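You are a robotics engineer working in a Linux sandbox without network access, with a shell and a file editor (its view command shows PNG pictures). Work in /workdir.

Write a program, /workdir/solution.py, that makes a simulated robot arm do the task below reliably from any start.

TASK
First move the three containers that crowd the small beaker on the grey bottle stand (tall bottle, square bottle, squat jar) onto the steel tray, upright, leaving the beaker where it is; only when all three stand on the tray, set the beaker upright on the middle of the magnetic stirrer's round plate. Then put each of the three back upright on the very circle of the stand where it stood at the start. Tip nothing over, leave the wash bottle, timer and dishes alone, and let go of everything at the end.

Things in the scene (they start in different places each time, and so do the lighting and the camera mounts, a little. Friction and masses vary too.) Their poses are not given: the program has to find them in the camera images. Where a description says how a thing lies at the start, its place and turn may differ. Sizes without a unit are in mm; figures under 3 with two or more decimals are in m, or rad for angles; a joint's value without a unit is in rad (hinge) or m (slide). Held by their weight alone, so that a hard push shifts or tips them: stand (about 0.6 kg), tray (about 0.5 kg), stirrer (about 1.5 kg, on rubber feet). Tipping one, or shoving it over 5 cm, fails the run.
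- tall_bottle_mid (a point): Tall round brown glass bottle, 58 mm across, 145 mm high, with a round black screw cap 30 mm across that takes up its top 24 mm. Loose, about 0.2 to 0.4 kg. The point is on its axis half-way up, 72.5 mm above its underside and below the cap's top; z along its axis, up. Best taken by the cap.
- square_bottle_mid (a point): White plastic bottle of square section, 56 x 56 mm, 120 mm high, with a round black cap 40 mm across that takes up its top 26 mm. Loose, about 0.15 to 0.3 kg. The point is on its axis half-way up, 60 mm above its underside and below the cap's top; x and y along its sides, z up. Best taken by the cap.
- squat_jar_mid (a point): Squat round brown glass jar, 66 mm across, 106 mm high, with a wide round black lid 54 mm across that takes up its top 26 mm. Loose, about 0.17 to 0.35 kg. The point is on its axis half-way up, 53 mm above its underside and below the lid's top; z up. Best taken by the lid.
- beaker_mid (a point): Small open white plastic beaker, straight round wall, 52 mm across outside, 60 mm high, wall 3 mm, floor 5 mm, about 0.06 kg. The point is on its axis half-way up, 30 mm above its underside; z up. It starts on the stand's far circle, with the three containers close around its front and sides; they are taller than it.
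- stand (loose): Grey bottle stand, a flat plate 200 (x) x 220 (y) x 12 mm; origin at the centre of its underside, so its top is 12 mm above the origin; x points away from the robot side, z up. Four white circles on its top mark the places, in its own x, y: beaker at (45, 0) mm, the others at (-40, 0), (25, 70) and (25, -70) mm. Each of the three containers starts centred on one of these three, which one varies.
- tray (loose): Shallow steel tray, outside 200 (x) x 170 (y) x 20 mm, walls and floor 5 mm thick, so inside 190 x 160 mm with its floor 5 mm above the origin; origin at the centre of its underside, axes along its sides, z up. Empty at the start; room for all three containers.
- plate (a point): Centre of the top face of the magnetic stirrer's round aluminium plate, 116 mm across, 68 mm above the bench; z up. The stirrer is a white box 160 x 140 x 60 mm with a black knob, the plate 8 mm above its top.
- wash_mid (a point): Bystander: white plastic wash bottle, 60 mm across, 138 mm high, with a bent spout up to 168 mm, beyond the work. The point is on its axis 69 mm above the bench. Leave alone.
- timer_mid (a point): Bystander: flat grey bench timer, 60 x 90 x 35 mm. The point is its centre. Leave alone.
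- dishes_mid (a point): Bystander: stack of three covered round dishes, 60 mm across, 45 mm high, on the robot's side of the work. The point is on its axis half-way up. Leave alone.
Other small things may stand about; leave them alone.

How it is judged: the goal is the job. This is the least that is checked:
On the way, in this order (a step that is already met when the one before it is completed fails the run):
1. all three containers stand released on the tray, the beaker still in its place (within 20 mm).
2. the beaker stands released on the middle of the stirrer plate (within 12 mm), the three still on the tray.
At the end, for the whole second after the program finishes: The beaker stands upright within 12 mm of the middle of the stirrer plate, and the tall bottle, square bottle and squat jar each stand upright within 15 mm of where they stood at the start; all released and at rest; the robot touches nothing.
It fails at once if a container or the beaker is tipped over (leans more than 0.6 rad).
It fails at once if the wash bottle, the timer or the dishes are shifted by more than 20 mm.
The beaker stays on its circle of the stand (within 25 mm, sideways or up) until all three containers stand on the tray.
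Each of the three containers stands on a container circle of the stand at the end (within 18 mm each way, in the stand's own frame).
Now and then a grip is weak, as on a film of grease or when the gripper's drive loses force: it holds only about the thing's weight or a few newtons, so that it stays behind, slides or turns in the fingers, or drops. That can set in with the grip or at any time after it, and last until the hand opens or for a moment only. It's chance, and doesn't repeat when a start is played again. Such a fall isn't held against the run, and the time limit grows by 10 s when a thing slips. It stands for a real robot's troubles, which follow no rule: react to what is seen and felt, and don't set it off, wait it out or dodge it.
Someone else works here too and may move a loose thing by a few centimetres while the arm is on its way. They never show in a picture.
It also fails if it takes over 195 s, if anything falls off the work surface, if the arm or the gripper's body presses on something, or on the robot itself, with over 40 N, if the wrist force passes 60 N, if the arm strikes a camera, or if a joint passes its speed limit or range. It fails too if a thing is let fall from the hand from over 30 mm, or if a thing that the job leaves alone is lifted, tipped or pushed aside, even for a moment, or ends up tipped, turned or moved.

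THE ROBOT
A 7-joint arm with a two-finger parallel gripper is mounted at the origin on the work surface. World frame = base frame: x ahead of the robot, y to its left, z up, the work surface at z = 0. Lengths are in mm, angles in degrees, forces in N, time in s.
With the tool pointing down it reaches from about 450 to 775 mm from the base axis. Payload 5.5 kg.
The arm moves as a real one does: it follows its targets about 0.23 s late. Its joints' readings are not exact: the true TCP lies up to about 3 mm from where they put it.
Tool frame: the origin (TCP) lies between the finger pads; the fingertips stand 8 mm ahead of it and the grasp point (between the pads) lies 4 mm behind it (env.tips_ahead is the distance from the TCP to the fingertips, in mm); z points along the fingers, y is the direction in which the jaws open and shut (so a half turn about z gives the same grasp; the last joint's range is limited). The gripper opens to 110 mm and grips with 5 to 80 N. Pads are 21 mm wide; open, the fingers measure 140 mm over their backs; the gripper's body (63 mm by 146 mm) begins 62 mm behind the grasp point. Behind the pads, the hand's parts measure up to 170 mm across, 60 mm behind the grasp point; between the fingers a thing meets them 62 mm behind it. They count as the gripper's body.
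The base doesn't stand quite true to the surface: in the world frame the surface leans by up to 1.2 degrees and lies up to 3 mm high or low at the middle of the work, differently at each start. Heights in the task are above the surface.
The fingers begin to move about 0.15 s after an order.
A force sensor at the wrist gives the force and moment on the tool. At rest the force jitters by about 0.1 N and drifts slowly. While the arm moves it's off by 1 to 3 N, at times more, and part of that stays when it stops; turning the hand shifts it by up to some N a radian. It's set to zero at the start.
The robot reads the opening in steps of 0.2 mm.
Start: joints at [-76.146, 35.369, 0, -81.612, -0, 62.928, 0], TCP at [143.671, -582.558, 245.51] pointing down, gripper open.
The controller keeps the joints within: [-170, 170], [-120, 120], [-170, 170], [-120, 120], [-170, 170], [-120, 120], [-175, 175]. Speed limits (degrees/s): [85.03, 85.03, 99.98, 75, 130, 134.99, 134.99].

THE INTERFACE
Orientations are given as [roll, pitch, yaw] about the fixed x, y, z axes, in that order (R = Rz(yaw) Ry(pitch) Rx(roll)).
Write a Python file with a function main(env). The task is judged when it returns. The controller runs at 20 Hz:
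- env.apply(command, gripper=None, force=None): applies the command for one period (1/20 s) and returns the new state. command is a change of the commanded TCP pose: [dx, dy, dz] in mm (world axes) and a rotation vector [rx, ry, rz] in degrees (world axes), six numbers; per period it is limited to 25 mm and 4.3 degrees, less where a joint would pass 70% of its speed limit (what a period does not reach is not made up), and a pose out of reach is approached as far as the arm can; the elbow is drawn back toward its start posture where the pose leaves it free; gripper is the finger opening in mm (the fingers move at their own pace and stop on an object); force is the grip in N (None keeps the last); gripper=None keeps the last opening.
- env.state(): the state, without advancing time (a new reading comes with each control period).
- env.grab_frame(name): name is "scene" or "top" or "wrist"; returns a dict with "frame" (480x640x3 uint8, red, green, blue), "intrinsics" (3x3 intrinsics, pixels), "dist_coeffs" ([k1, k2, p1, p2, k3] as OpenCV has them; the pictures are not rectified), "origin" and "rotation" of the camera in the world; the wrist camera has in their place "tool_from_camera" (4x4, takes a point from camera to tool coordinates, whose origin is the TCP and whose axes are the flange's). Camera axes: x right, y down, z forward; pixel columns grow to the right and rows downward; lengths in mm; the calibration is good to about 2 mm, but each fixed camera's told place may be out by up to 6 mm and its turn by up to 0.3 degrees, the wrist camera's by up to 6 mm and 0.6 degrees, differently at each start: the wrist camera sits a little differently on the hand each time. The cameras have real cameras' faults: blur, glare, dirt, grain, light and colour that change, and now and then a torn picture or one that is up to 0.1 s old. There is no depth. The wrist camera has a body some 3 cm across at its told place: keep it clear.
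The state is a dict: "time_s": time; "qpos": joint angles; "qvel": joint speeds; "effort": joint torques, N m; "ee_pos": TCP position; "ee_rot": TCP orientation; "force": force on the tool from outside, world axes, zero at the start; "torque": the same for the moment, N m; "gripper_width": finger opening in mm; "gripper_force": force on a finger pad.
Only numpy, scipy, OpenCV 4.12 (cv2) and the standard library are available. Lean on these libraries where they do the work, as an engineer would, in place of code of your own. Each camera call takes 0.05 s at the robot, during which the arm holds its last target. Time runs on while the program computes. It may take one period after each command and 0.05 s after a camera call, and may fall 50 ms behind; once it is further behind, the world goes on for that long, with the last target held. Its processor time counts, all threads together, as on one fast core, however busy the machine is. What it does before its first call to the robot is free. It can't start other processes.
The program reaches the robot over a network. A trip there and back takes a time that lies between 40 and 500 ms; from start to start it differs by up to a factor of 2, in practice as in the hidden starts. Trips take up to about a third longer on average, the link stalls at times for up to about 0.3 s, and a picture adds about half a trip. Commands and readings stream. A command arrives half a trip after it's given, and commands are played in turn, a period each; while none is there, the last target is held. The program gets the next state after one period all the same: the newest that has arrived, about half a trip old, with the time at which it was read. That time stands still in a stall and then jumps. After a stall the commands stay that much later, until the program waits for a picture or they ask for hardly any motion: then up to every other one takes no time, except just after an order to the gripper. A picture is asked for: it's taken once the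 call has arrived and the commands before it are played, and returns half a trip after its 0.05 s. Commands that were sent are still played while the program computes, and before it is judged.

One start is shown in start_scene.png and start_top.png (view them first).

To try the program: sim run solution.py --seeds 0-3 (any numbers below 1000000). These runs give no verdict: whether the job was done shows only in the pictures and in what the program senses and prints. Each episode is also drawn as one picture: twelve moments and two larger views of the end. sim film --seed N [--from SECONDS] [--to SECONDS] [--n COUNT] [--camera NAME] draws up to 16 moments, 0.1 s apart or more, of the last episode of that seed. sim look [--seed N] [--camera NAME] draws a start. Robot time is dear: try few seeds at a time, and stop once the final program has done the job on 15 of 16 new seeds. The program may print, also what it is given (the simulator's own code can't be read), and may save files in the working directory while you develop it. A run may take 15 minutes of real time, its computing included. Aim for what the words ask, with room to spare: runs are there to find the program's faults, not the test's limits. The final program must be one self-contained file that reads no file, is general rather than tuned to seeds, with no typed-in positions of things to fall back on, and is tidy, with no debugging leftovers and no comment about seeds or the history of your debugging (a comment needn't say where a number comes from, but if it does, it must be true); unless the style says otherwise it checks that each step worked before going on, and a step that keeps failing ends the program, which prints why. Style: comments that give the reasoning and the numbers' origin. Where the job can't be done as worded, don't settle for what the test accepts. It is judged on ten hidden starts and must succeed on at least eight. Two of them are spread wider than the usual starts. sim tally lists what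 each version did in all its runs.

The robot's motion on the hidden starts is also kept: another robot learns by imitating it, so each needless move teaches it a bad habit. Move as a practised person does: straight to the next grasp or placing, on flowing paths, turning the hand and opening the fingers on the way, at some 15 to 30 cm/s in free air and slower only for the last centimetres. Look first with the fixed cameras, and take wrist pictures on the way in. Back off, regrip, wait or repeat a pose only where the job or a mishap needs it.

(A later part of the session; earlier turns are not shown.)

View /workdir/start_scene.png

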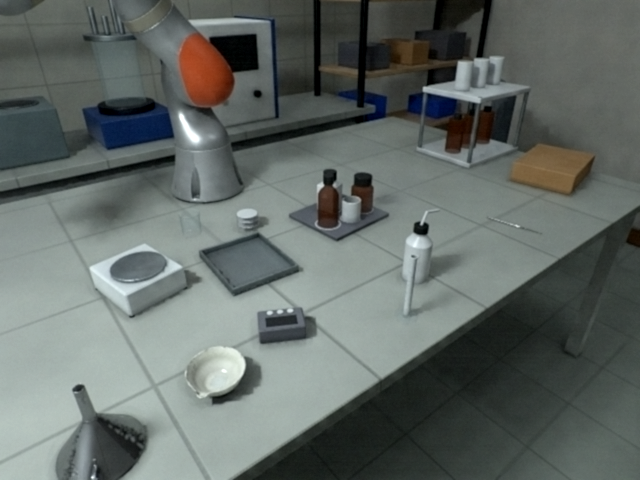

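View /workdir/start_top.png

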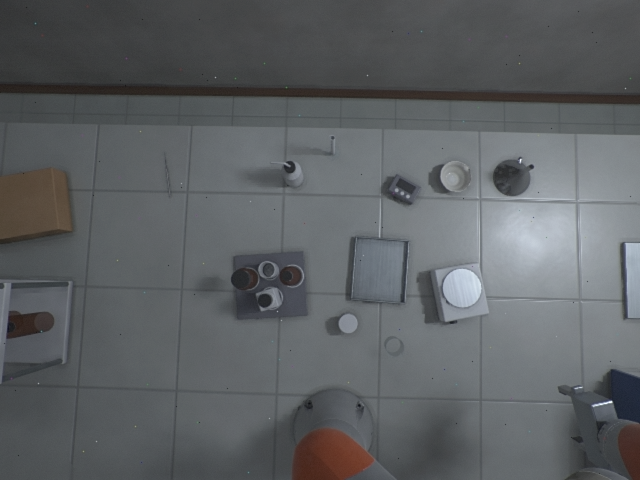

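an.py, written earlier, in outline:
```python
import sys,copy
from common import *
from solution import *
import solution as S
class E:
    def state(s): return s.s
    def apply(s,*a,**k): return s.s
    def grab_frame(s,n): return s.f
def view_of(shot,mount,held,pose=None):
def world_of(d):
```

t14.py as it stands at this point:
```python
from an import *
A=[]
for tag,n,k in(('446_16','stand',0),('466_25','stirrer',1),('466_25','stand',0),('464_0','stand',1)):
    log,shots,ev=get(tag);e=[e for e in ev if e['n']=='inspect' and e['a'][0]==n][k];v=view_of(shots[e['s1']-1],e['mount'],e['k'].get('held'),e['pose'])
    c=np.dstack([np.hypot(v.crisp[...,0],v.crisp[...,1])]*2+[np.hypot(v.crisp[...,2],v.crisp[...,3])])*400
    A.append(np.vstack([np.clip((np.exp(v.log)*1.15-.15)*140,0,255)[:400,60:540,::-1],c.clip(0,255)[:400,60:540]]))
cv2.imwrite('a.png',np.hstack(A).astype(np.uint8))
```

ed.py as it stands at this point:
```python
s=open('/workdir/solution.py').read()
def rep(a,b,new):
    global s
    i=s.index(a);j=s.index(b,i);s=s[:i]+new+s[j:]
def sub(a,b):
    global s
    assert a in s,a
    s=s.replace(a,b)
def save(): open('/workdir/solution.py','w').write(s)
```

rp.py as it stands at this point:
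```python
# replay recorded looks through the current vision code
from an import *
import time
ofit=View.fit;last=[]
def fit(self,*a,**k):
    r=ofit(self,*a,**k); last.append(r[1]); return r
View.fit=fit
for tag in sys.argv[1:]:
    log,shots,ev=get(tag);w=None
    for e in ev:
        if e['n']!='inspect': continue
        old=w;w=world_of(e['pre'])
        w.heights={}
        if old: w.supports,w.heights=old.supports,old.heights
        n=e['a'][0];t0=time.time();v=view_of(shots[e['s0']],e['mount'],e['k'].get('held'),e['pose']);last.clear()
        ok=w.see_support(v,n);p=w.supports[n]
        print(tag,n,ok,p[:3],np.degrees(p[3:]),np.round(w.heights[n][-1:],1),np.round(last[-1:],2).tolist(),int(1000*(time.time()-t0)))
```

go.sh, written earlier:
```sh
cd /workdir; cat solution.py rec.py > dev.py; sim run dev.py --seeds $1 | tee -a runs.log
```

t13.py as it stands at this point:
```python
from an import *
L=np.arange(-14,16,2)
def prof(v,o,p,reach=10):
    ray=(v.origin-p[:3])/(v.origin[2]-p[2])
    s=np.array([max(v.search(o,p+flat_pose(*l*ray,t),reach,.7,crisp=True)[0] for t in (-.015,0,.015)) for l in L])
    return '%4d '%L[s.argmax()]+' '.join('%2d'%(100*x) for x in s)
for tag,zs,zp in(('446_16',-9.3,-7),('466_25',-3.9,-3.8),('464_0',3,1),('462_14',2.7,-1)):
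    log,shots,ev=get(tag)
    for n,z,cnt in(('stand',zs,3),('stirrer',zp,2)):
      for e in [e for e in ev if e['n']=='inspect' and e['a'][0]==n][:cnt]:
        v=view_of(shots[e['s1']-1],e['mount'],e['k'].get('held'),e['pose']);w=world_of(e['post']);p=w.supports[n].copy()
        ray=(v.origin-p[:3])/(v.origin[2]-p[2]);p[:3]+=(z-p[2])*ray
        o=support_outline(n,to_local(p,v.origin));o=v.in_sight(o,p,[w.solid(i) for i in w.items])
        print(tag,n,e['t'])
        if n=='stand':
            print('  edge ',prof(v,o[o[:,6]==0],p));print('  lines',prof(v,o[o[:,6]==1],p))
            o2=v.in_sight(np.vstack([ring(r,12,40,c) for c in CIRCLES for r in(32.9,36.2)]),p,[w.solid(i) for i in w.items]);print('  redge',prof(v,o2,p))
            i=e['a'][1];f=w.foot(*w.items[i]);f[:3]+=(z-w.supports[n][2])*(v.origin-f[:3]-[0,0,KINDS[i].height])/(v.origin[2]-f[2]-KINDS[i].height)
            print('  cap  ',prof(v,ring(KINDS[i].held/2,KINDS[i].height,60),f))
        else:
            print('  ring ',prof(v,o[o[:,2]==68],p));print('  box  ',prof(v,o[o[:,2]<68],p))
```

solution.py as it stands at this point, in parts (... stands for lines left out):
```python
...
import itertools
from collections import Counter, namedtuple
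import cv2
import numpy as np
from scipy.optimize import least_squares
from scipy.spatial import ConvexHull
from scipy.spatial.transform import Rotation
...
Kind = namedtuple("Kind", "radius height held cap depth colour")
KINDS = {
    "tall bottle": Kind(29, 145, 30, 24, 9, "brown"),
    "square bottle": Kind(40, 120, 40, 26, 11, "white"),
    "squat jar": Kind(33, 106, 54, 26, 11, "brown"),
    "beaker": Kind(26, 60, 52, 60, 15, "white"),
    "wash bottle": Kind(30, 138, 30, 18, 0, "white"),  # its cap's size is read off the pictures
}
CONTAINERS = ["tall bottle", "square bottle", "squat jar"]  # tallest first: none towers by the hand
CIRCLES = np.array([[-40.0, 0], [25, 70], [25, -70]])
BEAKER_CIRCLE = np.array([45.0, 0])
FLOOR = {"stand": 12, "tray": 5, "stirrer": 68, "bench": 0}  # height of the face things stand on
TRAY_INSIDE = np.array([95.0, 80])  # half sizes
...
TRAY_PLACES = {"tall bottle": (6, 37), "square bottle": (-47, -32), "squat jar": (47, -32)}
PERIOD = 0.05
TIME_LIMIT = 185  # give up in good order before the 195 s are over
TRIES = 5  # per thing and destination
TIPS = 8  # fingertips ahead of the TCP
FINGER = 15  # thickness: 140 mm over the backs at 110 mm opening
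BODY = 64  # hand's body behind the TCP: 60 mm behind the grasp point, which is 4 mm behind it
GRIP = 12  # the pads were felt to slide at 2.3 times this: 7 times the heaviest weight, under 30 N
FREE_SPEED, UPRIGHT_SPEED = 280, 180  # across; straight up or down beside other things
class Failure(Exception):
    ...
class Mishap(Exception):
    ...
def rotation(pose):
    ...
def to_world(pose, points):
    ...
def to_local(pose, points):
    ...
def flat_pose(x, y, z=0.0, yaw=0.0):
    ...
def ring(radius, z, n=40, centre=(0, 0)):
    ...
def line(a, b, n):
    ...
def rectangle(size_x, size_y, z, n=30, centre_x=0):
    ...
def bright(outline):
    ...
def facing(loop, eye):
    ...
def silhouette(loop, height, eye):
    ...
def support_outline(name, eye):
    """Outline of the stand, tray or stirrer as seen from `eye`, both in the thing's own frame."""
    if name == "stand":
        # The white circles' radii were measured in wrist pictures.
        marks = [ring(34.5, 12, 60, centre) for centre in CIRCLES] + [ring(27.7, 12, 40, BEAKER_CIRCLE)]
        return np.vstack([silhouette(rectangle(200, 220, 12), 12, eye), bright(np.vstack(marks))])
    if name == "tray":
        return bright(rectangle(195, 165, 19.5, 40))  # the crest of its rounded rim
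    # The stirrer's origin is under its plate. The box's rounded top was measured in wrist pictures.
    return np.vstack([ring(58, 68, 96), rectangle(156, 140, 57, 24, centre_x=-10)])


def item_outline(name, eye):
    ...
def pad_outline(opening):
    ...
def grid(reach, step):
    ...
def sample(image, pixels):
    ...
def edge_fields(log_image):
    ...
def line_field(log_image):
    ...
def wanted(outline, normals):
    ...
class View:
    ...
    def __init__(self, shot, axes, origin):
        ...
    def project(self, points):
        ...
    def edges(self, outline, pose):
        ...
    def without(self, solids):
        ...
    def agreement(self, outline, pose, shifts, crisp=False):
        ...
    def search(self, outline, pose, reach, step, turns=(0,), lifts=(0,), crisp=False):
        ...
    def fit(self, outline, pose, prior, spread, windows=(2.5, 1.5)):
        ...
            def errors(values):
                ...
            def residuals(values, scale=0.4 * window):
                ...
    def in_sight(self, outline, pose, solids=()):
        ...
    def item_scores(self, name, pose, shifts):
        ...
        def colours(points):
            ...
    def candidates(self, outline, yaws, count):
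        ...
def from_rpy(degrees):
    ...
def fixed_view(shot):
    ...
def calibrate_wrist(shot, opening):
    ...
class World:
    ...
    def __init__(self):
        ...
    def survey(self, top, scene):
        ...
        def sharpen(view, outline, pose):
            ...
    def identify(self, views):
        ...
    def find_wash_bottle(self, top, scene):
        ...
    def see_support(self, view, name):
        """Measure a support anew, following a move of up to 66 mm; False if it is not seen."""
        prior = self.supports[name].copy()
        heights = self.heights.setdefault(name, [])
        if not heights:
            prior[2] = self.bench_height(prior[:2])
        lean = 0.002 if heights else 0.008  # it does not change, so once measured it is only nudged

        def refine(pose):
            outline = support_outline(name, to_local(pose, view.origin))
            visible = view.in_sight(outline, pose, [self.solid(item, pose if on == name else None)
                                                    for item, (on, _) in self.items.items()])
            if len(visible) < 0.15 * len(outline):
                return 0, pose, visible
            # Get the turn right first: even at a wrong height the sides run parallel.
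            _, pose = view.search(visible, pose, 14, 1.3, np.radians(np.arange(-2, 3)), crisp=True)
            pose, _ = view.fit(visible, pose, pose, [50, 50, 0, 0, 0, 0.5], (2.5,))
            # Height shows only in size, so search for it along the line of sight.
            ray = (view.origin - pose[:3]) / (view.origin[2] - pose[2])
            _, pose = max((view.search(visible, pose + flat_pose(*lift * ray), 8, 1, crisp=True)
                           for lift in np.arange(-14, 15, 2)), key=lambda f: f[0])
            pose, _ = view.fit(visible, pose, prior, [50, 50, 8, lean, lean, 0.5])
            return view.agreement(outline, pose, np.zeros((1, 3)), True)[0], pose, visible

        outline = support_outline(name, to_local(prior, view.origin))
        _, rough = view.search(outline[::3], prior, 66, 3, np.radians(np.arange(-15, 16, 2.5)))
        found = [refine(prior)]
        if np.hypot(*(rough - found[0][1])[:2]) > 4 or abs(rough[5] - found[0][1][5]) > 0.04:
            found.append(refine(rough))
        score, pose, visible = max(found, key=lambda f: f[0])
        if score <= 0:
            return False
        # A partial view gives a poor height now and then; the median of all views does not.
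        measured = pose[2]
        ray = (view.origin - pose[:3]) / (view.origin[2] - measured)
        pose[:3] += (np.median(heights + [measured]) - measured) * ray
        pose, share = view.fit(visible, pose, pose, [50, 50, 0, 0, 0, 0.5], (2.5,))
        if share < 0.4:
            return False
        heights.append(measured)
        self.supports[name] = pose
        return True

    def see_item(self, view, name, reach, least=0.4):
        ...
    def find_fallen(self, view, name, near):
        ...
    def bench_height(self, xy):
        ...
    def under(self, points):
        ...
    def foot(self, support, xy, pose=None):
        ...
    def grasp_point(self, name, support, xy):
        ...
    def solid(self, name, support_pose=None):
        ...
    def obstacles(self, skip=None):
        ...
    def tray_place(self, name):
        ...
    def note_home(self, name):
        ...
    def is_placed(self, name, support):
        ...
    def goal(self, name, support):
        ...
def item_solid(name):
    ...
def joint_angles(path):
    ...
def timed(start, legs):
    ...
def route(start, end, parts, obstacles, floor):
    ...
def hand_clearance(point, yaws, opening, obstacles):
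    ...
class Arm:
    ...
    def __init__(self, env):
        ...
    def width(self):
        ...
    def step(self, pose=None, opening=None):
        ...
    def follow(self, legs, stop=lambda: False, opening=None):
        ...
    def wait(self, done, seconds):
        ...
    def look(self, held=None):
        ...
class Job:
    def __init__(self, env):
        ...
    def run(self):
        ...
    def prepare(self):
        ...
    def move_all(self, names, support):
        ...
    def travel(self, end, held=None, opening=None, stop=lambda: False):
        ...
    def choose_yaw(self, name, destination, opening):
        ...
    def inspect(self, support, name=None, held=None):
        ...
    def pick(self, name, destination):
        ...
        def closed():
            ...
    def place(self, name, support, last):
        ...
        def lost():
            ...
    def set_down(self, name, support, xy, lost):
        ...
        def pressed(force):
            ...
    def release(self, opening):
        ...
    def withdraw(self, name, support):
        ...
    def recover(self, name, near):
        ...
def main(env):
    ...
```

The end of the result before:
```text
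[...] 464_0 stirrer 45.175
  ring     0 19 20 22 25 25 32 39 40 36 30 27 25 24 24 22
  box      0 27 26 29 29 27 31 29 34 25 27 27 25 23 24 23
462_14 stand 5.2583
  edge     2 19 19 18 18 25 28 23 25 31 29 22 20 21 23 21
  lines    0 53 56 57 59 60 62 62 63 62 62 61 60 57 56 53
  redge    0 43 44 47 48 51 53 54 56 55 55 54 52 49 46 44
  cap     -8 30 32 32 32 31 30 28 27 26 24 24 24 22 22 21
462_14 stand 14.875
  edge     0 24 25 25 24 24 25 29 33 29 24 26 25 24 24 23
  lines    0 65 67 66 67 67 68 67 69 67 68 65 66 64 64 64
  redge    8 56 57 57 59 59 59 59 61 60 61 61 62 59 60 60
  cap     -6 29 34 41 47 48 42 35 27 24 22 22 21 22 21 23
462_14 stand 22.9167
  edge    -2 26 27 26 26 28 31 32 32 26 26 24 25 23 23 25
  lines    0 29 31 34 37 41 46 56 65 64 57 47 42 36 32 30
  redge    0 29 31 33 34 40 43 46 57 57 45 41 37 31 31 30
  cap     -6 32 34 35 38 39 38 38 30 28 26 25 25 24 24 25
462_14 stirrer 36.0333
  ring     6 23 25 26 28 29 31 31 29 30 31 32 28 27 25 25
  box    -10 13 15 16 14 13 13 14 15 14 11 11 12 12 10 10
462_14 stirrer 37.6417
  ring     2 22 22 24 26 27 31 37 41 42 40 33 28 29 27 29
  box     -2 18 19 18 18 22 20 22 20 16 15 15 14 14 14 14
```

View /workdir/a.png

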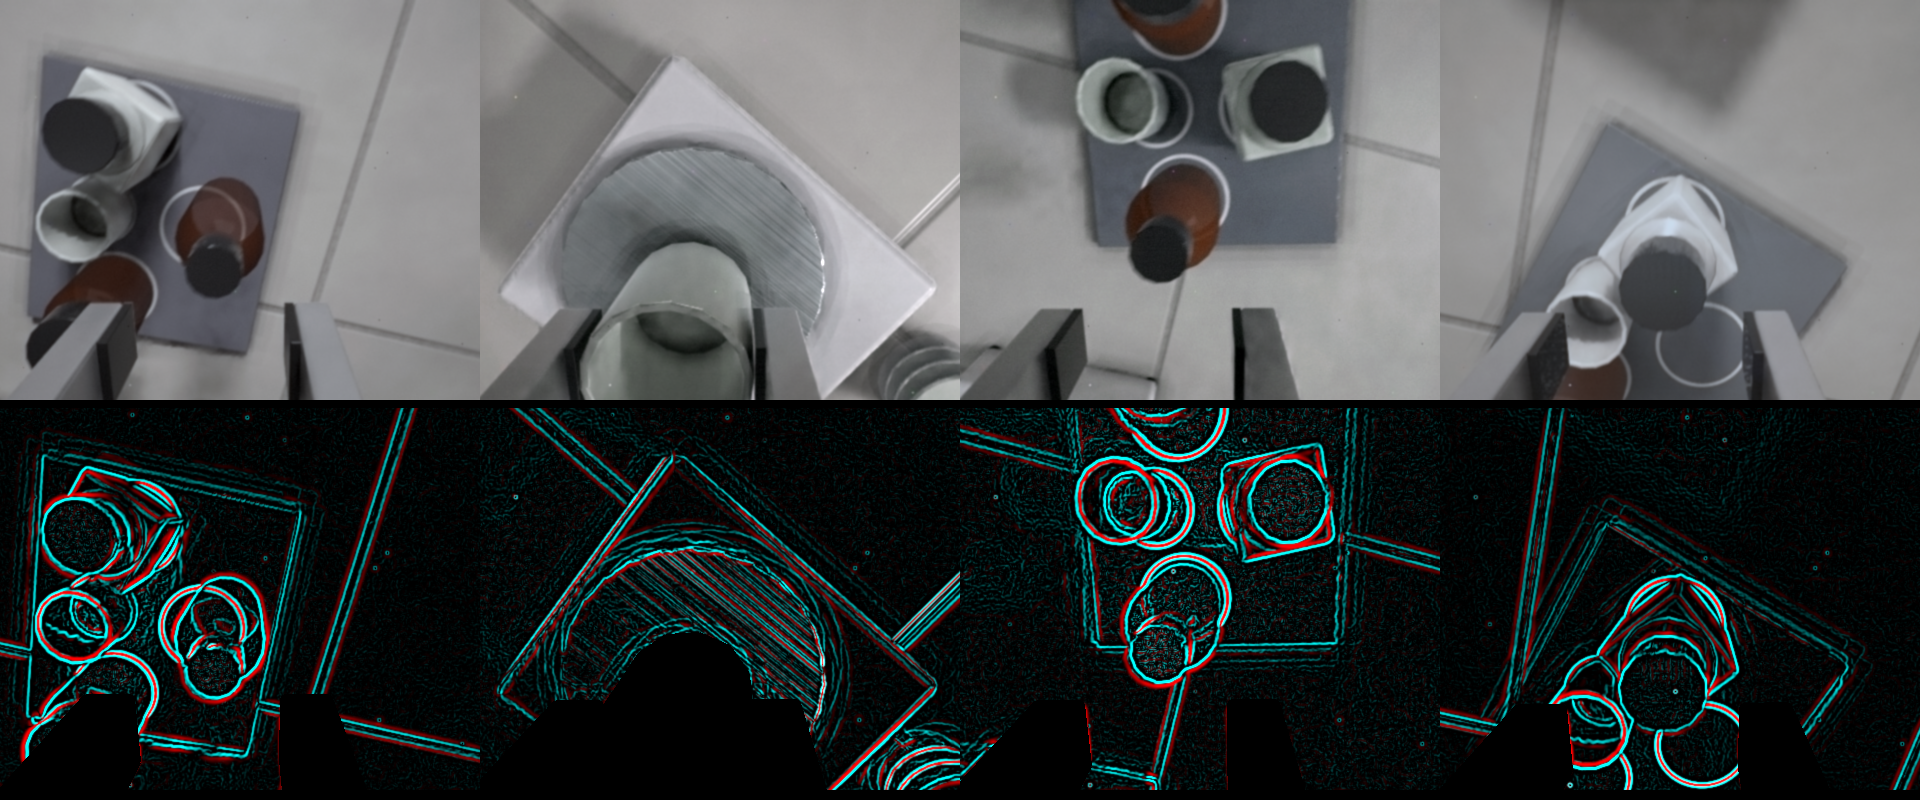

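```bash
cd /workdir; python3 - <<'E'
s=open('t13.py').read()
s=s.replace("('466_25',-3.9,-3.8)","('466_25',1.5,1),('453_23',-3.1,2)").replace(",('stirrer',zp,2))",",)").replace("o=v.in_sight(o,p,[w.solid(i) for i in w.items])","o=v.in_sight(o,p)").replace("p,[w.solid(i) for i in w.items]);print('  redge'","p);print('  redge'").replace("ring(KINDS[i].held/2,","ring(KINDS[i].held/2*.985-.15,").replace("z,cnt in(('stand',zs,3)","z,cnt in(('stand',zs,3)")
s=s.replace("            i=e['a'][1]","            print('  all  ',prof(v,o,p))\n            i=e['a'][1]")
open('t13.py','w').write(s)
E
python3 t13.py
```

```text
446_16 stand 3.9833
  edge     4 16 17 17 21 24 22 20 21 26 28 26 20 17 20 20
  lines    6 16 16 17 18 20 22 24 25 26 27 27 26 23 21 19
  redge    6 18 19 19 20 20 21 22 23 24 26 26 24 22 20 19
  all      4 12 13 14 17 19 20 22 23 24 24 23 21 19 18 16
  cap     -6 37 39 38 38 39 38 37 36 35 32 31 30 29 28 28
446_16 stand 14.7583
  edge    -2 19 19 20 20 20 20 29 29 20 20 22 21 20 21 19
  lines    2 13 14 16 17 20 23 26 28 29 28 25 22 19 17 15
  redge    4 19 19 19 20 21 21 24 26 27 27 24 23 22 21 21
  all      0 12 13 14 16 17 21 24 25 24 24 23 20 17 15 13
  cap     -4 28 29 32 38 43 48 47 44 40 36 32 28 25 25 23
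446_16 stand 24.575
  edge    -2 19 20 20 20 22 26 29 25 22 22 20 19 21 19 19
  lines    0 21 22 25 29 35 40 44 46 45 41 36 32 28 24 21
  redge    0 26 27 27 28 31 37 41 43 42 38 34 32 29 27 25
  all      0 16 18 21 25 29 34 36 36 35 32 28 23 20 18 16
  cap      0 25 25 28 31 37 45 54 56 48 40 34 32 29 29 28
466_25 stand 4.075
  edge    -8 17 17 20 24 24 22 19 21 22 23 20 18 21 21 20
  lines    2 26 28 30 32 34 36 38 39 39 38 37 35 32 30 27
  redge    2 22 22 21 21 23 25 27 28 29 28 27 25 23 22 20
  all     -2 19 21 24 27 30 31 31 31 30 28 27 26 26 25 24
  cap     -6 39 40 41 43 46 45 45 41 41 37 34 34 35 32 31
466_25 stand 16.1
  edge     0 17 17 17 18 17 22 20 24 22 20 17 17 16 18 16
  lines    0 13 15 16 19 22 26 31 35 35 32 27 22 17 15 13
  redge    0 16 16 15 17 19 20 25 30 30 27 24 20 17 16 15
  all      0 12 13 14 17 20 24 26 28 27 24 20 17 15 13 12
  cap     -2 28 30 33 37 48 59 62 61 50 36 31 27 24 23 21
466_25 stand 27.925
  edge     0 31 31 29 30 31 29 31 33 31 33 30 31 30 31 30
  lines    2 11 12 13 15 18 21 26 29 30 25 22 18 15 13 12
  redge    0 16 16 18 19 21 23 28 33 31 26 24 22 19 18 17
  all      2 12 12 14 16 19 20 21 23 23 22 20 18 15 13 11
  cap      0 23 23 24 28 30 37 50 57 47 35 29 26 24 23 21
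453_23 stand 5.4917
  edge     0 15 15 15 14 14 16 24 25 21 15 15 19 18 15 15
  lines    0 21 23 25 27 28 30 33 34 33 33 32 30 29 27 24
  redge    4 18 19 19 20 21 23 24 25 27 27 27 25 22 20 19
  all      0 15 16 18 21 23 26 30 31 29 26 24 23 21 19 17
  cap      0 32 35 38 39 42 42 41 42 42 38 37 35 34 32 31
453_23 stand 18.125
  edge     0 23 22 23 23 23 24 27 29 25 23 23 24 22 22 22
  lines    2  8  8  9 10 12 13 14 15 16 15 15 13 12 10  9
  redge    4 11 11 11 12 12 13 15 15 17 17 15 14 13 12 11
  all      0  9 10 11 11 12 14 17 18 18 16 15 13 12 10  9
  cap     -2 17 18 19 21 23 26 28 27 25 21 17 14 13 12 13
453_23 stand 26.125
  edge     4 24 24 23 22 24 26 28 24 28 28 25 24 25 23 22
  lines    2 15 16 18 20 23 27 32 38 39 37 32 25 22 19 17
  redge    2 19 19 20 20 22 27 31 35 36 34 27 24 23 22 21
  all      0 13 15 16 18 20 25 31 34 33 29 24 22 20 18 16
  cap      2 13 13 14 14 15 18 19 20 22 20 18 14 14 13 12
464_0 stand 6.6917
  edge     8 17 17 17 16 16 17 18 19 19 20 21 22 18 17 17
  lines    4 16 17 18 20 22 24 26 28 29 29 28 26 24 22 20
  redge    4 19 19 19 20 20 21 23 25 27 28 27 26 24 22 21
  all      0 12 12 13 15 18 21 23 24 24 22 20 19 18 17 16
  cap      0 25 28 29 32 33 36 36 37 34 34 34 32 31 29 28
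464_0 stand 17.9333
  edge     6 11 12 12 12 13 17 20 21 19 18 21 20 18 19 19
  lines    6 11 12 12 12 13 13 15 18 22 25 26 23 20 16 14
  redge    6 15 16 17 18 19 20 20 21 23 28 29 25 23 21 20
  all      6 10 10 10 10 11 12 14 17 19 21 22 20 16 15 13
  cap      2 22 21 20 20 22 27 35 40 40 35 25 20 22 23 20
464_0 stand 28.2833
  edge    -4 23 23 21 22 24 26 23 21 23 24 22 21 22 22 20
  lines    2 12 13 14 15 17 20 24 29 33 30 25 21 18 17 15
  redge    2 11 14 15 15 19 21 21 25 29 25 23 21 18 16 15
  all      0 13 14 15 16 18 21 23 25 25 22 20 17 15 14 13
  cap      2 19 20 21 22 23 28 33 39 41 38 36 27 25 24 23
462_14 stand 5.2583
  edge     2 16 15 15 15 21 24 20 21 26 25 19 16 18 19 18
  lines    0 14 15 16 18 20 22 24 25 25 24 22 21 19 16 15
  redge    0 18 18 18 18 20 22 24 25 24 23 22 20 19 18 18
  all     -2 11 13 14 16 20 22 22 21 20 19 18 18 17 16 15
  cap     -4 28 28 28 30 32 33 32 31 29 27 27 25 24 23 23
462_14 stand 14.875
  edge     0 24 25 25 24 24 25 29 33 29 24 26 25 24 24 23
  lines    2 13 13 14 14 15 17 20 23 23 21 18 15 13 12 12
  redge    2 15 15 16 18 19 20 20 23 25 23 22 21 21 20 17
  all      0 10 10 12 14 15 16 19 23 23 21 18 15 13 13 11
  cap     -2 26 28 29 33 40 46 48 43 36 28 24 22 22 21 22
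462_14 stand 22.9167
  edge     0 26 27 26 26 28 31 31 31 27 25 23 25 23 23 23
  lines    2 14 15 16 17 19 23 29 36 37 31 23 19 16 14 13
  redge    0 18 19 21 21 23 25 29 38 37 29 27 23 21 19 18
  all      0 13 15 16 17 19 24 30 32 30 23 19 16 13 11 11
  cap     -2 26 28 31 33 35 38 39 38 37 30 26 26 25 24 24
```

```bash
cd /workdir; cat > t14.py <<'E'
from an import *
A=[]
for tag,n,k in(('462_14','tray',0),('462_14','tray',1),('453_23','tray',0),('453_23','tray',6)):
    log,shots,ev=get(tag);e=[e for e in ev if e['n']=='inspect' and e['a'][0]==n][k];v=view_of(shots[e['s1']-1],e['mount'],e['k'].get('held'),e['pose'])
    c=np.dstack([np.hypot(v.crisp[...,0],v.crisp[...,1])]*2+[np.hypot(v.crisp[...,2],v.crisp[...,3])])*400
    A.append(np.vstack([np.clip((np.exp(v.log)*1.15-.15)*140,0,255)[:400,60:540,::-1],c.clip(0,255)[:400,60:540]]))
cv2.imwrite('a.png',np.hstack(A).astype(np.uint8))
E
python3 t14.py
```

View /workdir/a.png

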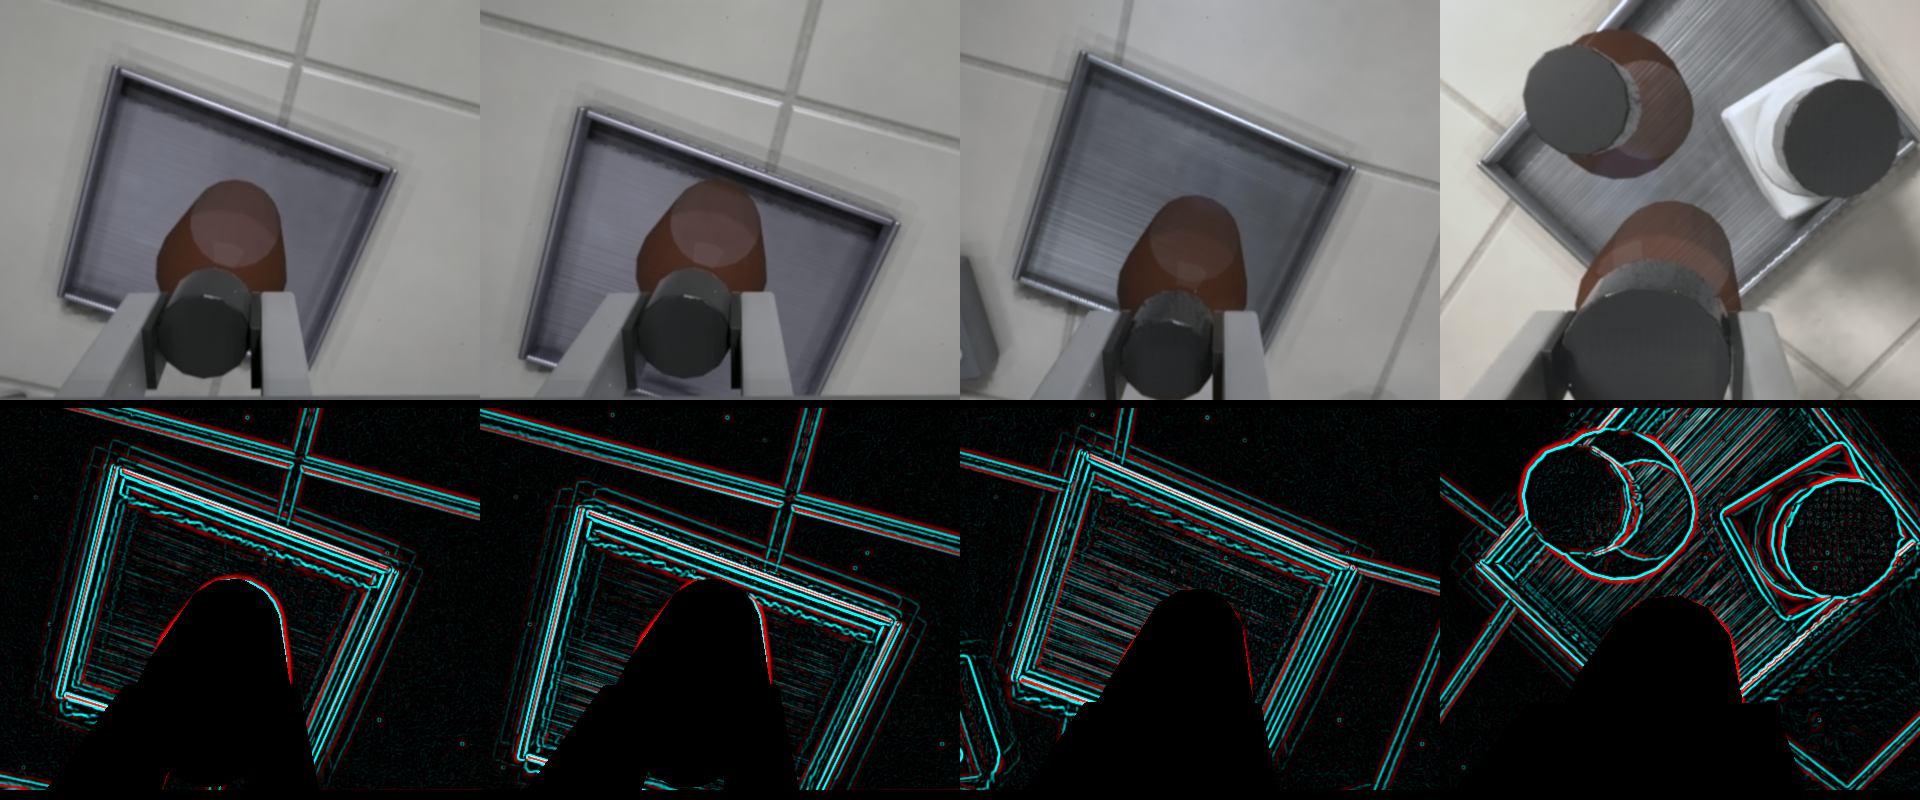

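```bash
cd /workdir; python3 - <<'E'
from ed import *
sub('''        return bright(rectangle(195, 165, 19.5, 40))  # the crest of its rounded rim
''','''        # The crest of the rounded rim gleams, but not on every side; hence its flanks as well.
        return np.vstack([bright(rectangle(195, 165, 19.5, 36)), rectangle(191, 161, 18.5, 18),
                          silhouette(rectangle(200, 170, 18, 18), 18, eye)])
''')
rep('            outline = support_outline(name, to_local(pose, view.origin))\n            visible','            # Get the turn','''            outline = support_outline(name, to_local(pose, view.origin))
            visible = view.in_sight(outline, pose)
            if len(visible) < 0.15 * len(outline):
                return 0, pose, visible
''')
sub('''        pose, share = view.fit(visible, pose, pose, [50, 50, 0, 0, 0, 0.5], (2.5,))
''','''        pose, _ = view.fit(visible, pose, pose, [50, 50, 0, 0, 0, 0.5], (2.5,))
        visible = view.in_sight(visible, pose, [self.solid(item, pose if on == name else None)
                                                for item, (on, _) in self.items.items()])
        _, share = view.fit(visible, pose, pose, [50, 50, 0, 0, 0, 0.5], (1.5,))
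''')
save()
E
cat > rp.sh <<'E'
OMP_NUM_THREADS=1 python3 rp.py "$@" | sort -s -k1,2 | python3 -c "
import sys,re
p=None
for l in sys.stdin:
    k=l.split()[:2];v=[x.split() for x in re.findall(r'\[([^\]]*)\]',l)]
    if k!=p: print('\n',*k,end=': ');p=k
    print('%s(%s)'%(v[2][0] if v[2] else '?',v[3][0][1:] if v[3] else '')+('' if 'True' in l else 'FAIL'),end=' ')
print()"
E
bash rp.sh 464_0 466_25 446_16 462_14 453_23; mkdir -p old; mv d/r*.pkl old/; bash go.sh 5-8; bash rp.sh $(ls d/r*.pkl | sed 's/d\/r//;s/.pkl//')
```

```text

 446_16 stand: -7.(.75) -8.4(.67) -9.3(.8) -8.2(.8) -10.1(.8) -9.3(.84) -9.3(.84) -9.4(.83) -9.3(.87) -9.4(.84) -9.2(.86) -9.4(.85) -9.2(.89) -9.5(.85) 
 446_16 stirrer: -4.6(.86) -5.3(.87) 
 446_16 tray: -2.3(.95) -1.2(.94) -0.8(.84) -0.4(.69) -2.3(.92) -3.(.89) -2.5(.94) 
 453_23 stand: -2.8(.96) -2.9(.71) -2.8(.85) -2.7(.94) -3.3(.84) -2.5(.89) -3.7(.9) -3.1(.9) -3.4(.99) -2.9(.99) -2.4(.99) 
 453_23 stirrer: 1.8(.59) 2.2(.74) 
 453_23 tray: -4.9(.73) -5.1(.74) -4.8(.76) -5.(.72) -5.6(.75) -5.9(.8) -6.1(.8) -1.3(.7) -5.7(.72) -4.7(.75) -4.6(.7) 
 462_14 stand: 0.2(.83) 3.4(.81) 2.8(.84) 2.8(.82) 2.2(.82) 2.7(.81) 2.4(.83) 2.7(.91) 1.1(.88) 1.9(.92) 1.2(.85) 
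 462_14 stirrer: -7.8(.81) 0.6(.67) 0.4(.85) 0.7(.82) 
 462_14 tray: 3.2(.85) 2.9(.85) 2.6(.93) 2.1(.87) 2.3(.96) 2.1(.86) 1.9(.95) 2.3(.88) 3.4(.87) 
 464_0 stand: 3.5(.72) 8.4(.65) 2.8(.69) 6.9(.81) 1.7(.86) 3.9(.93) 7.5(.88) 8.(.88) 2.3(.89) 4.4(.93) 4.2(.88) 
 464_0 stirrer: 1.1(.83) 0.9(.79) 
 464_0 tray: -1.(.88) -1.1(.89) -0.6(.79) -0.9(.73) -1.6(.93) -1.4(.87) -1.6(.88) -1.5(.89) 0.1(.85) 
 466_25 stand: 0.2(.72) 2.(.88) 3.9(.71) 1.7(.69) 
 466_25 stirrer: 4.9(.64) 4.4(.7) 5.9(.76) 4.4(.66) 5.6(.8) 4.4(.72) 1.1(.75) 4.5(.69) 0.6(.81) 4.3(.74) 
 466_25 tray: -0.5(.9) -0.4(.87) -0.7(.83) -0.7(.86) 1.4(.81) 1.2(.72) 
seed 5: ran (69.61 s, 3.35 s of it while the program computed)
  peaks (forces smoothed over 0.04 s; joint_speed as a share of its limit): {'wrist_N': 27.69, 'joint_speed': 0.6}
  printed:
    The squat jar starts 10 mm off its circle and goes back 8 mm off it.
    Done.
    rec 456_14_1223
seed 6: ran (69.56 s, 3.35 s of it while the program computed)
  peaks (forces smoothed over 0.04 s; joint_speed as a share of its limit): {'wrist_N': 24.62, 'joint_speed': 0.44}
  printed:
    Done.
    rec 501_5_1229
seed 7: ran (77.75 s, 3.39 s of it while the program computed)
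  peaks (forces smoothed over 0.04 s; joint_speed as a share of its limit): {'wrist_N': 29.67, 'joint_speed': 0.52}
  printed:
    The tall bottle starts 32 mm off its circle and goes back 18 mm off it.
    The square bottle starts 22 mm off its circle and goes back 15 mm off it.
    Done.
    rec 431_-5_1216
seed 8: ran (70.52 s, 3.23 s of it while the program computed)
  peaks (forces smoothed over 0.04 s; joint_speed as a share of its limit): {'wrist_N': 27.58, 'joint_speed': 0.48}; upsets: ['tray was moved 16 mm at 9.7 s']
  printed:
    Done.
    rec 486_34_1229
seed 5 drawn, picture: /workdir/pics/film_29_5.png
seed 6 drawn, picture: /workdir/pics/film_29_6.png
seed 7 drawn, picture: /workdir/pics/film_29_7.png
seed 8 drawn, picture: /workdir/pics/film_29_8.png
4 run

 431_-5_1216 stand: 4.1(.75) 1.3(.75) 1.9(.89) 2.8(.84) 2.3(.93) 2.7(.95) 1.6(.88) 2.(.88) 1.9(.94) 3.5(.96) 2.5(.95) 
 431_-5_1216 stirrer: -2.8(.97) -2.4(.95) 
 431_-5_1216 tray: -6.3(.87) -6.1(.9) -6.4(.82) -6.2(.83) -6.4(.93) -7.5(.86) -8.4(.85) -7.8(.83) -6.7(.85) 
 456_14_1223 stand: 0.8(.91) 7.2(.72) 4.2(.88) 5.2(.89) 3.6(.9) 5.2(.88) 4.8(.86) 3.4(.98) -0.1(.83) 2.4(.85) 1.1(.9) 
 456_14_1223 stirrer: -8.1(.9) -7.8(.88) 
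 456_14_1223 tray: -0.2(.92) -0.5(.9) -0.2(.89) 0.1(.85) -0.9(.95) -0.6(.91) -1.4(.88) -0.6(.89) 0.5(.93) 
 486_34_1229 stand: -1.8(.85) -2.5(.98) -0.4(.91) -1.2(.94) -3.4(.89) -3.1(.83) -3.(.99) -1.8(.99) -1.5(.94) -1.(.97) -2.8(.94) 
 486_34_1229 stirrer: -0.3(.95) -1.2(.91) 
 486_34_1229 tray: -7.3(.78) -0.7(.6) -1.4(.86) -1.2(.73) -1.2(.88) -1.1(.87) -1.9(.9) -1.4(.89) -1.(.0) 
 501_5_1229 stand: 2.4(.93) 1.5(.76) 3.2(.72) 3.3(.85) 2.(.79) 2.5(.83) 1.8(.92) 2.8(.93) 3.8(.95) 4.1(.98) 3.9(.92) 
 501_5_1229 stirrer: -0.9(.91) -1.1(.8) 
 501_5_1229 tray: 0.7(.94) 1.6(.91) 0.6(.96) 0.6(.83) 0.3(.87) 0.9(.8) 0.1(.82) 0.4(.87) 1.2(.94)
```

```bash
cd /workdir; cat > su.py <<'E'
from an import *
import re
txt=open('runs.log').read()
for tag in sys.argv[1:]:
    log,shots,ev=get(tag);T=np.array([r['time_s'] for _,_,r in log])
    blk=[b for b in re.split(r'(?m)^(?=seed \d+: )',txt) if 'rec '+tag in b][-1]
    print('==',tag,blk.split('\n')[0][:25],re.findall(r"upsets.*",blk), 'Done' in blk)
    for m in re.finditer(r"(\w+) was moved (\d+) mm at ([\d.]+) s",blk):
        r=log[np.abs(T-float(m[3])).argmin()][2];p=ev[0]['post']['supports'].get(m[1],np.zeros(3))
        print('  upset at',r['ee_pos']-p[:3],np.linalg.norm(r['ee_pos']-p[:3]).round())
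    c=[];lag=[]
    for k,e in enumerate(ev):
        if e['n']=='set_down':
            w=world_of([x for x in ev[:k] if x['n']=='inspect'][-2]['post']);g=w.grasp_point(*e['a']);f0=log[e['i0']][2]['force'][2]
            L=[r for _,_,r in log[e['i0']:e['i1']+1]];j=[i for i,r in enumerate(L) if r['force'][2]-f0>4]
            c.append('%.1f..%.1f'%(L[j[0]]['ee_pos'][2]-g[2],L[j[0]-1]['ee_pos'][2]-g[2]) if j else 'none')
        if e['n']=='inspect': s=shots[e['s0']][2];d=s['ee_pos']-e['pose'][:3];lag.append('%.1f/%.1f%s'%(np.hypot(*d[:2]),d[2],'*'*(e['s1']-e['s0']-1)))
    print('  contact',*c);print('  lag',*lag)
    print('  yaws',[int(np.degrees(e['pose'][3])) for e in ev if e['n']=='pick'],'widths',[log[e['i1']-1][2]['gripper_width'] for e in ev if e['n']=='pick'],'rtt',np.median([s[2]['time_s']-log[s[3]-1][2]['time_s'] for s in shots if s[3]]).round(2))
    w=ev[-1]['post'];print('  final-home',*[w['items'][n][1]-w['homes'][n] for n in w['homes'] if n in w['items']],w['items'].get('beaker'))
E
python3 su.py $(ls d/r*.pkl | sed 's/d\/r//;s/.pkl//'); cp old/r453* old/r446* d/; sed -i 's/^    c=\[\];lag/    if "heights" not in ev[0]["post"]: continue\n    c=[];lag/' su.py; python3 su.py 453 446; rm d/r453* d/r446*
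cat > pl.py <<'E'
from an import *
log,shots,ev=get(sys.argv[1]);T=np.array([r['time_s'] for _,_,r in log]);P=np.array([r['ee_pos'] for _,_,r in log])
t0,t1=(float(sys.argv[2]),float(sys.argv[3])) if len(sys.argv)>2 else (0,T[-1])
T,i=np.unique(T,return_index=True);P=P[i];R=[log[k][2] for k in i]
V=np.linalg.norm(P[2:]-P[:-2],axis=1)/(T[2:]-T[:-2]);V=np.r_[0,V,0]
im=np.full((1000,1800,3),255,np.uint8)
for k,(n,y,lo,hi) in enumerate((('z',P[:,2],0,350),('v',V,0,350),('w',np.array([r['gripper_width'] for r in R]),0,110),('fz',np.array([r['force'][2] for r in R]),-8,30),('gf',np.array([r['gripper_force'] for r in R]),0,25))):
    cv2.polylines(im,[np.c_[(T-t0)/(t1-t0)*1800,200*k+195-(y-lo)/(hi-lo)*190].astype(np.int32)],False,(200,0,0));cv2.putText(im,f'{n} {lo}..{hi}',(5,200*k+15),0,.5,(0,0,0));cv2.line(im,(0,200*k+195),(1800,200*k+195),(0,0,0))
for t in range(int(t0),int(t1)+1,max(1,int((t1-t0)/30))): cv2.putText(im,str(t),(int((t-t0)/(t1-t0)*1800),995),0,.4,(0,0,255))
cv2.imwrite('b.png',im)
E
python3 pl.py 486 0 36
```

View /workdir/b.png

View /workdir/pics/film_29_7.png

```text
== 431_-5_1216 seed 7: ran (77.75 s, 3.3 [] True
  contact -0.3..7.8 -0.7..1.9 -1.4..-1.4 -0.4..7.2 2.0..3.0 1.6..2.2 1.7..2.8
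  lag 0.3/0.4 0.2/0.3 0.5/1.4 0.2/0.3 0.2/0.4 0.2/1.0 0.4/0.5 0.2/0.6 0.1/0.6 0.3/0.5 0.1/0.1 0.6/1.1 0.3/0.4 0.3/0.3 0.6/1.5 0.2/0.4 0.4/0.5 0.7/1.1 0.3/0.5 0.3/0.3 0.6/1.2 0.1/-1.4
  yaws [103, 79, 199, 151, 199, 187, 187] widths [29.568, 39.648, 53.760000000000005, 51.296, 53.760000000000005, 39.648, 29.791999999999998] rtt 0.25
  final-home [-0.5  0.5] [-0. -0.] [ 0.2 -0.4] ('stirrer', array([ 0.1, -0.3]))
== 456_14_1223 seed 5: ran (69.61 s, 3.3 [] True
  contact -4.5..-4.0 0.6..1.4 -0.6..1.0 2.3..3.7 0.7..1.4 -0.6..1.0 1.5..2.6
  lag 0.2/0.4 0.2/0.6 0.1/0.3 0.4/0.6 0.1/0.4 0.0/0.8 0.3/0.3 0.1/0.5 0.4/1.2 0.2/0.4 0.2/0.4 0.6/1.0 0.2/0.4 0.3/0.3 0.4/1.1 0.3/0.4 0.6/0.8 0.3/1.0 0.3/0.4 0.2/0.5 0.6/1.6 0.0/-1.8
  yaws [103, 103, 187, 187, 187, 172, 172] widths [29.791999999999998, 39.648, 53.760000000000005, 52.64, 53.760000000000005, 39.648, 29.791999999999998] rtt 0.23
  final-home [-0.2  0.1] [-0.1  1.2] [-0.2  0.5] ('stirrer', array([-0.1, -0.2]))
== 486_34_1229 seed 8: ran (70.52 s, 3.2 ["upsets: ['tray was moved 16 mm at 9.7 s']"] True
  upset at [ 10.3  27.5 194.8] 197.0
  contact 6.3..20.0 0.6..1.2 0.6..1.7 0.5..1.0 0.8..2.1 0.8..1.8 1.2..2.9
  lag 0.3/0.5 0.3/0.4 0.4/0.9 0.2/0.3 0.3/0.6 0.1/0.8 0.3/0.4 0.2/0.5 0.4/1.1 0.3/0.5 0.3/0.3 0.4/1.5 0.2/0.4 0.1/0.0 0.4/1.3 0.3/0.4 0.1/0.0 0.1/1.2 0.2/0.4 0.1/0.7 0.3/1.1 0.1/-2.2
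  yaws [103, 103, 130, 130, 130, 103, 103] widths [29.568, 39.648, 53.760000000000005, 52.416, 53.760000000000005, 39.648, 29.568] rtt 0.24
  final-home [-0.6 -0.1] [ 0.3 -0.1] [-0.3 -1.5] ('stirrer', array([-0.1, -0.1]))
== 501_5_1229 seed 6: ran (69.56 s, 3.3 [] True
  contact -0.6..0.9 -1.0..1.0 0.2..1.2 -4.0..-3.8 -0.7..5.8 1.3..2.7 0.9..1.5
  lag 0.3/0.4 0.2/0.2 0.3/1.0 0.4/0.5 0.3/0.5 0.2/0.6 0.3/0.4 0.1/0.7 0.5/1.2 0.4/0.6 0.2/0.3 0.0/0.4 0.2/0.5 0.3/0.3 0.5/1.1 0.1/0.1 0.3/0.4 0.4/0.9 0.3/0.4 0.3/0.3 0.5/1.0 0.1/-1.6
  yaws [103, 103, 190, 190, 190, 178, 178] widths [29.791999999999998, 39.648, 53.760000000000005, 51.296, 53.760000000000005, 39.648, 29.568] rtt 0.23
  final-home [-0.5  0.1] [-0.1  0.3] [-0.7 -0. ] ('stirrer', array([ 0.2, -0.1]))
== 453 seed 2: ran (72.22 s, 2.1 ["upsets: ['tray was moved 19 mm at 9.6 s']"] True
  upset at [ -4.7 -21.1 197.9] 199.0
== 446 seed 3: ran (66.8 s, 2.2  ["upsets: ['tray was moved 25 mm at 8.3 s']"] False
  upset at [ -84.3 -164.3  248.9] 310.0
```

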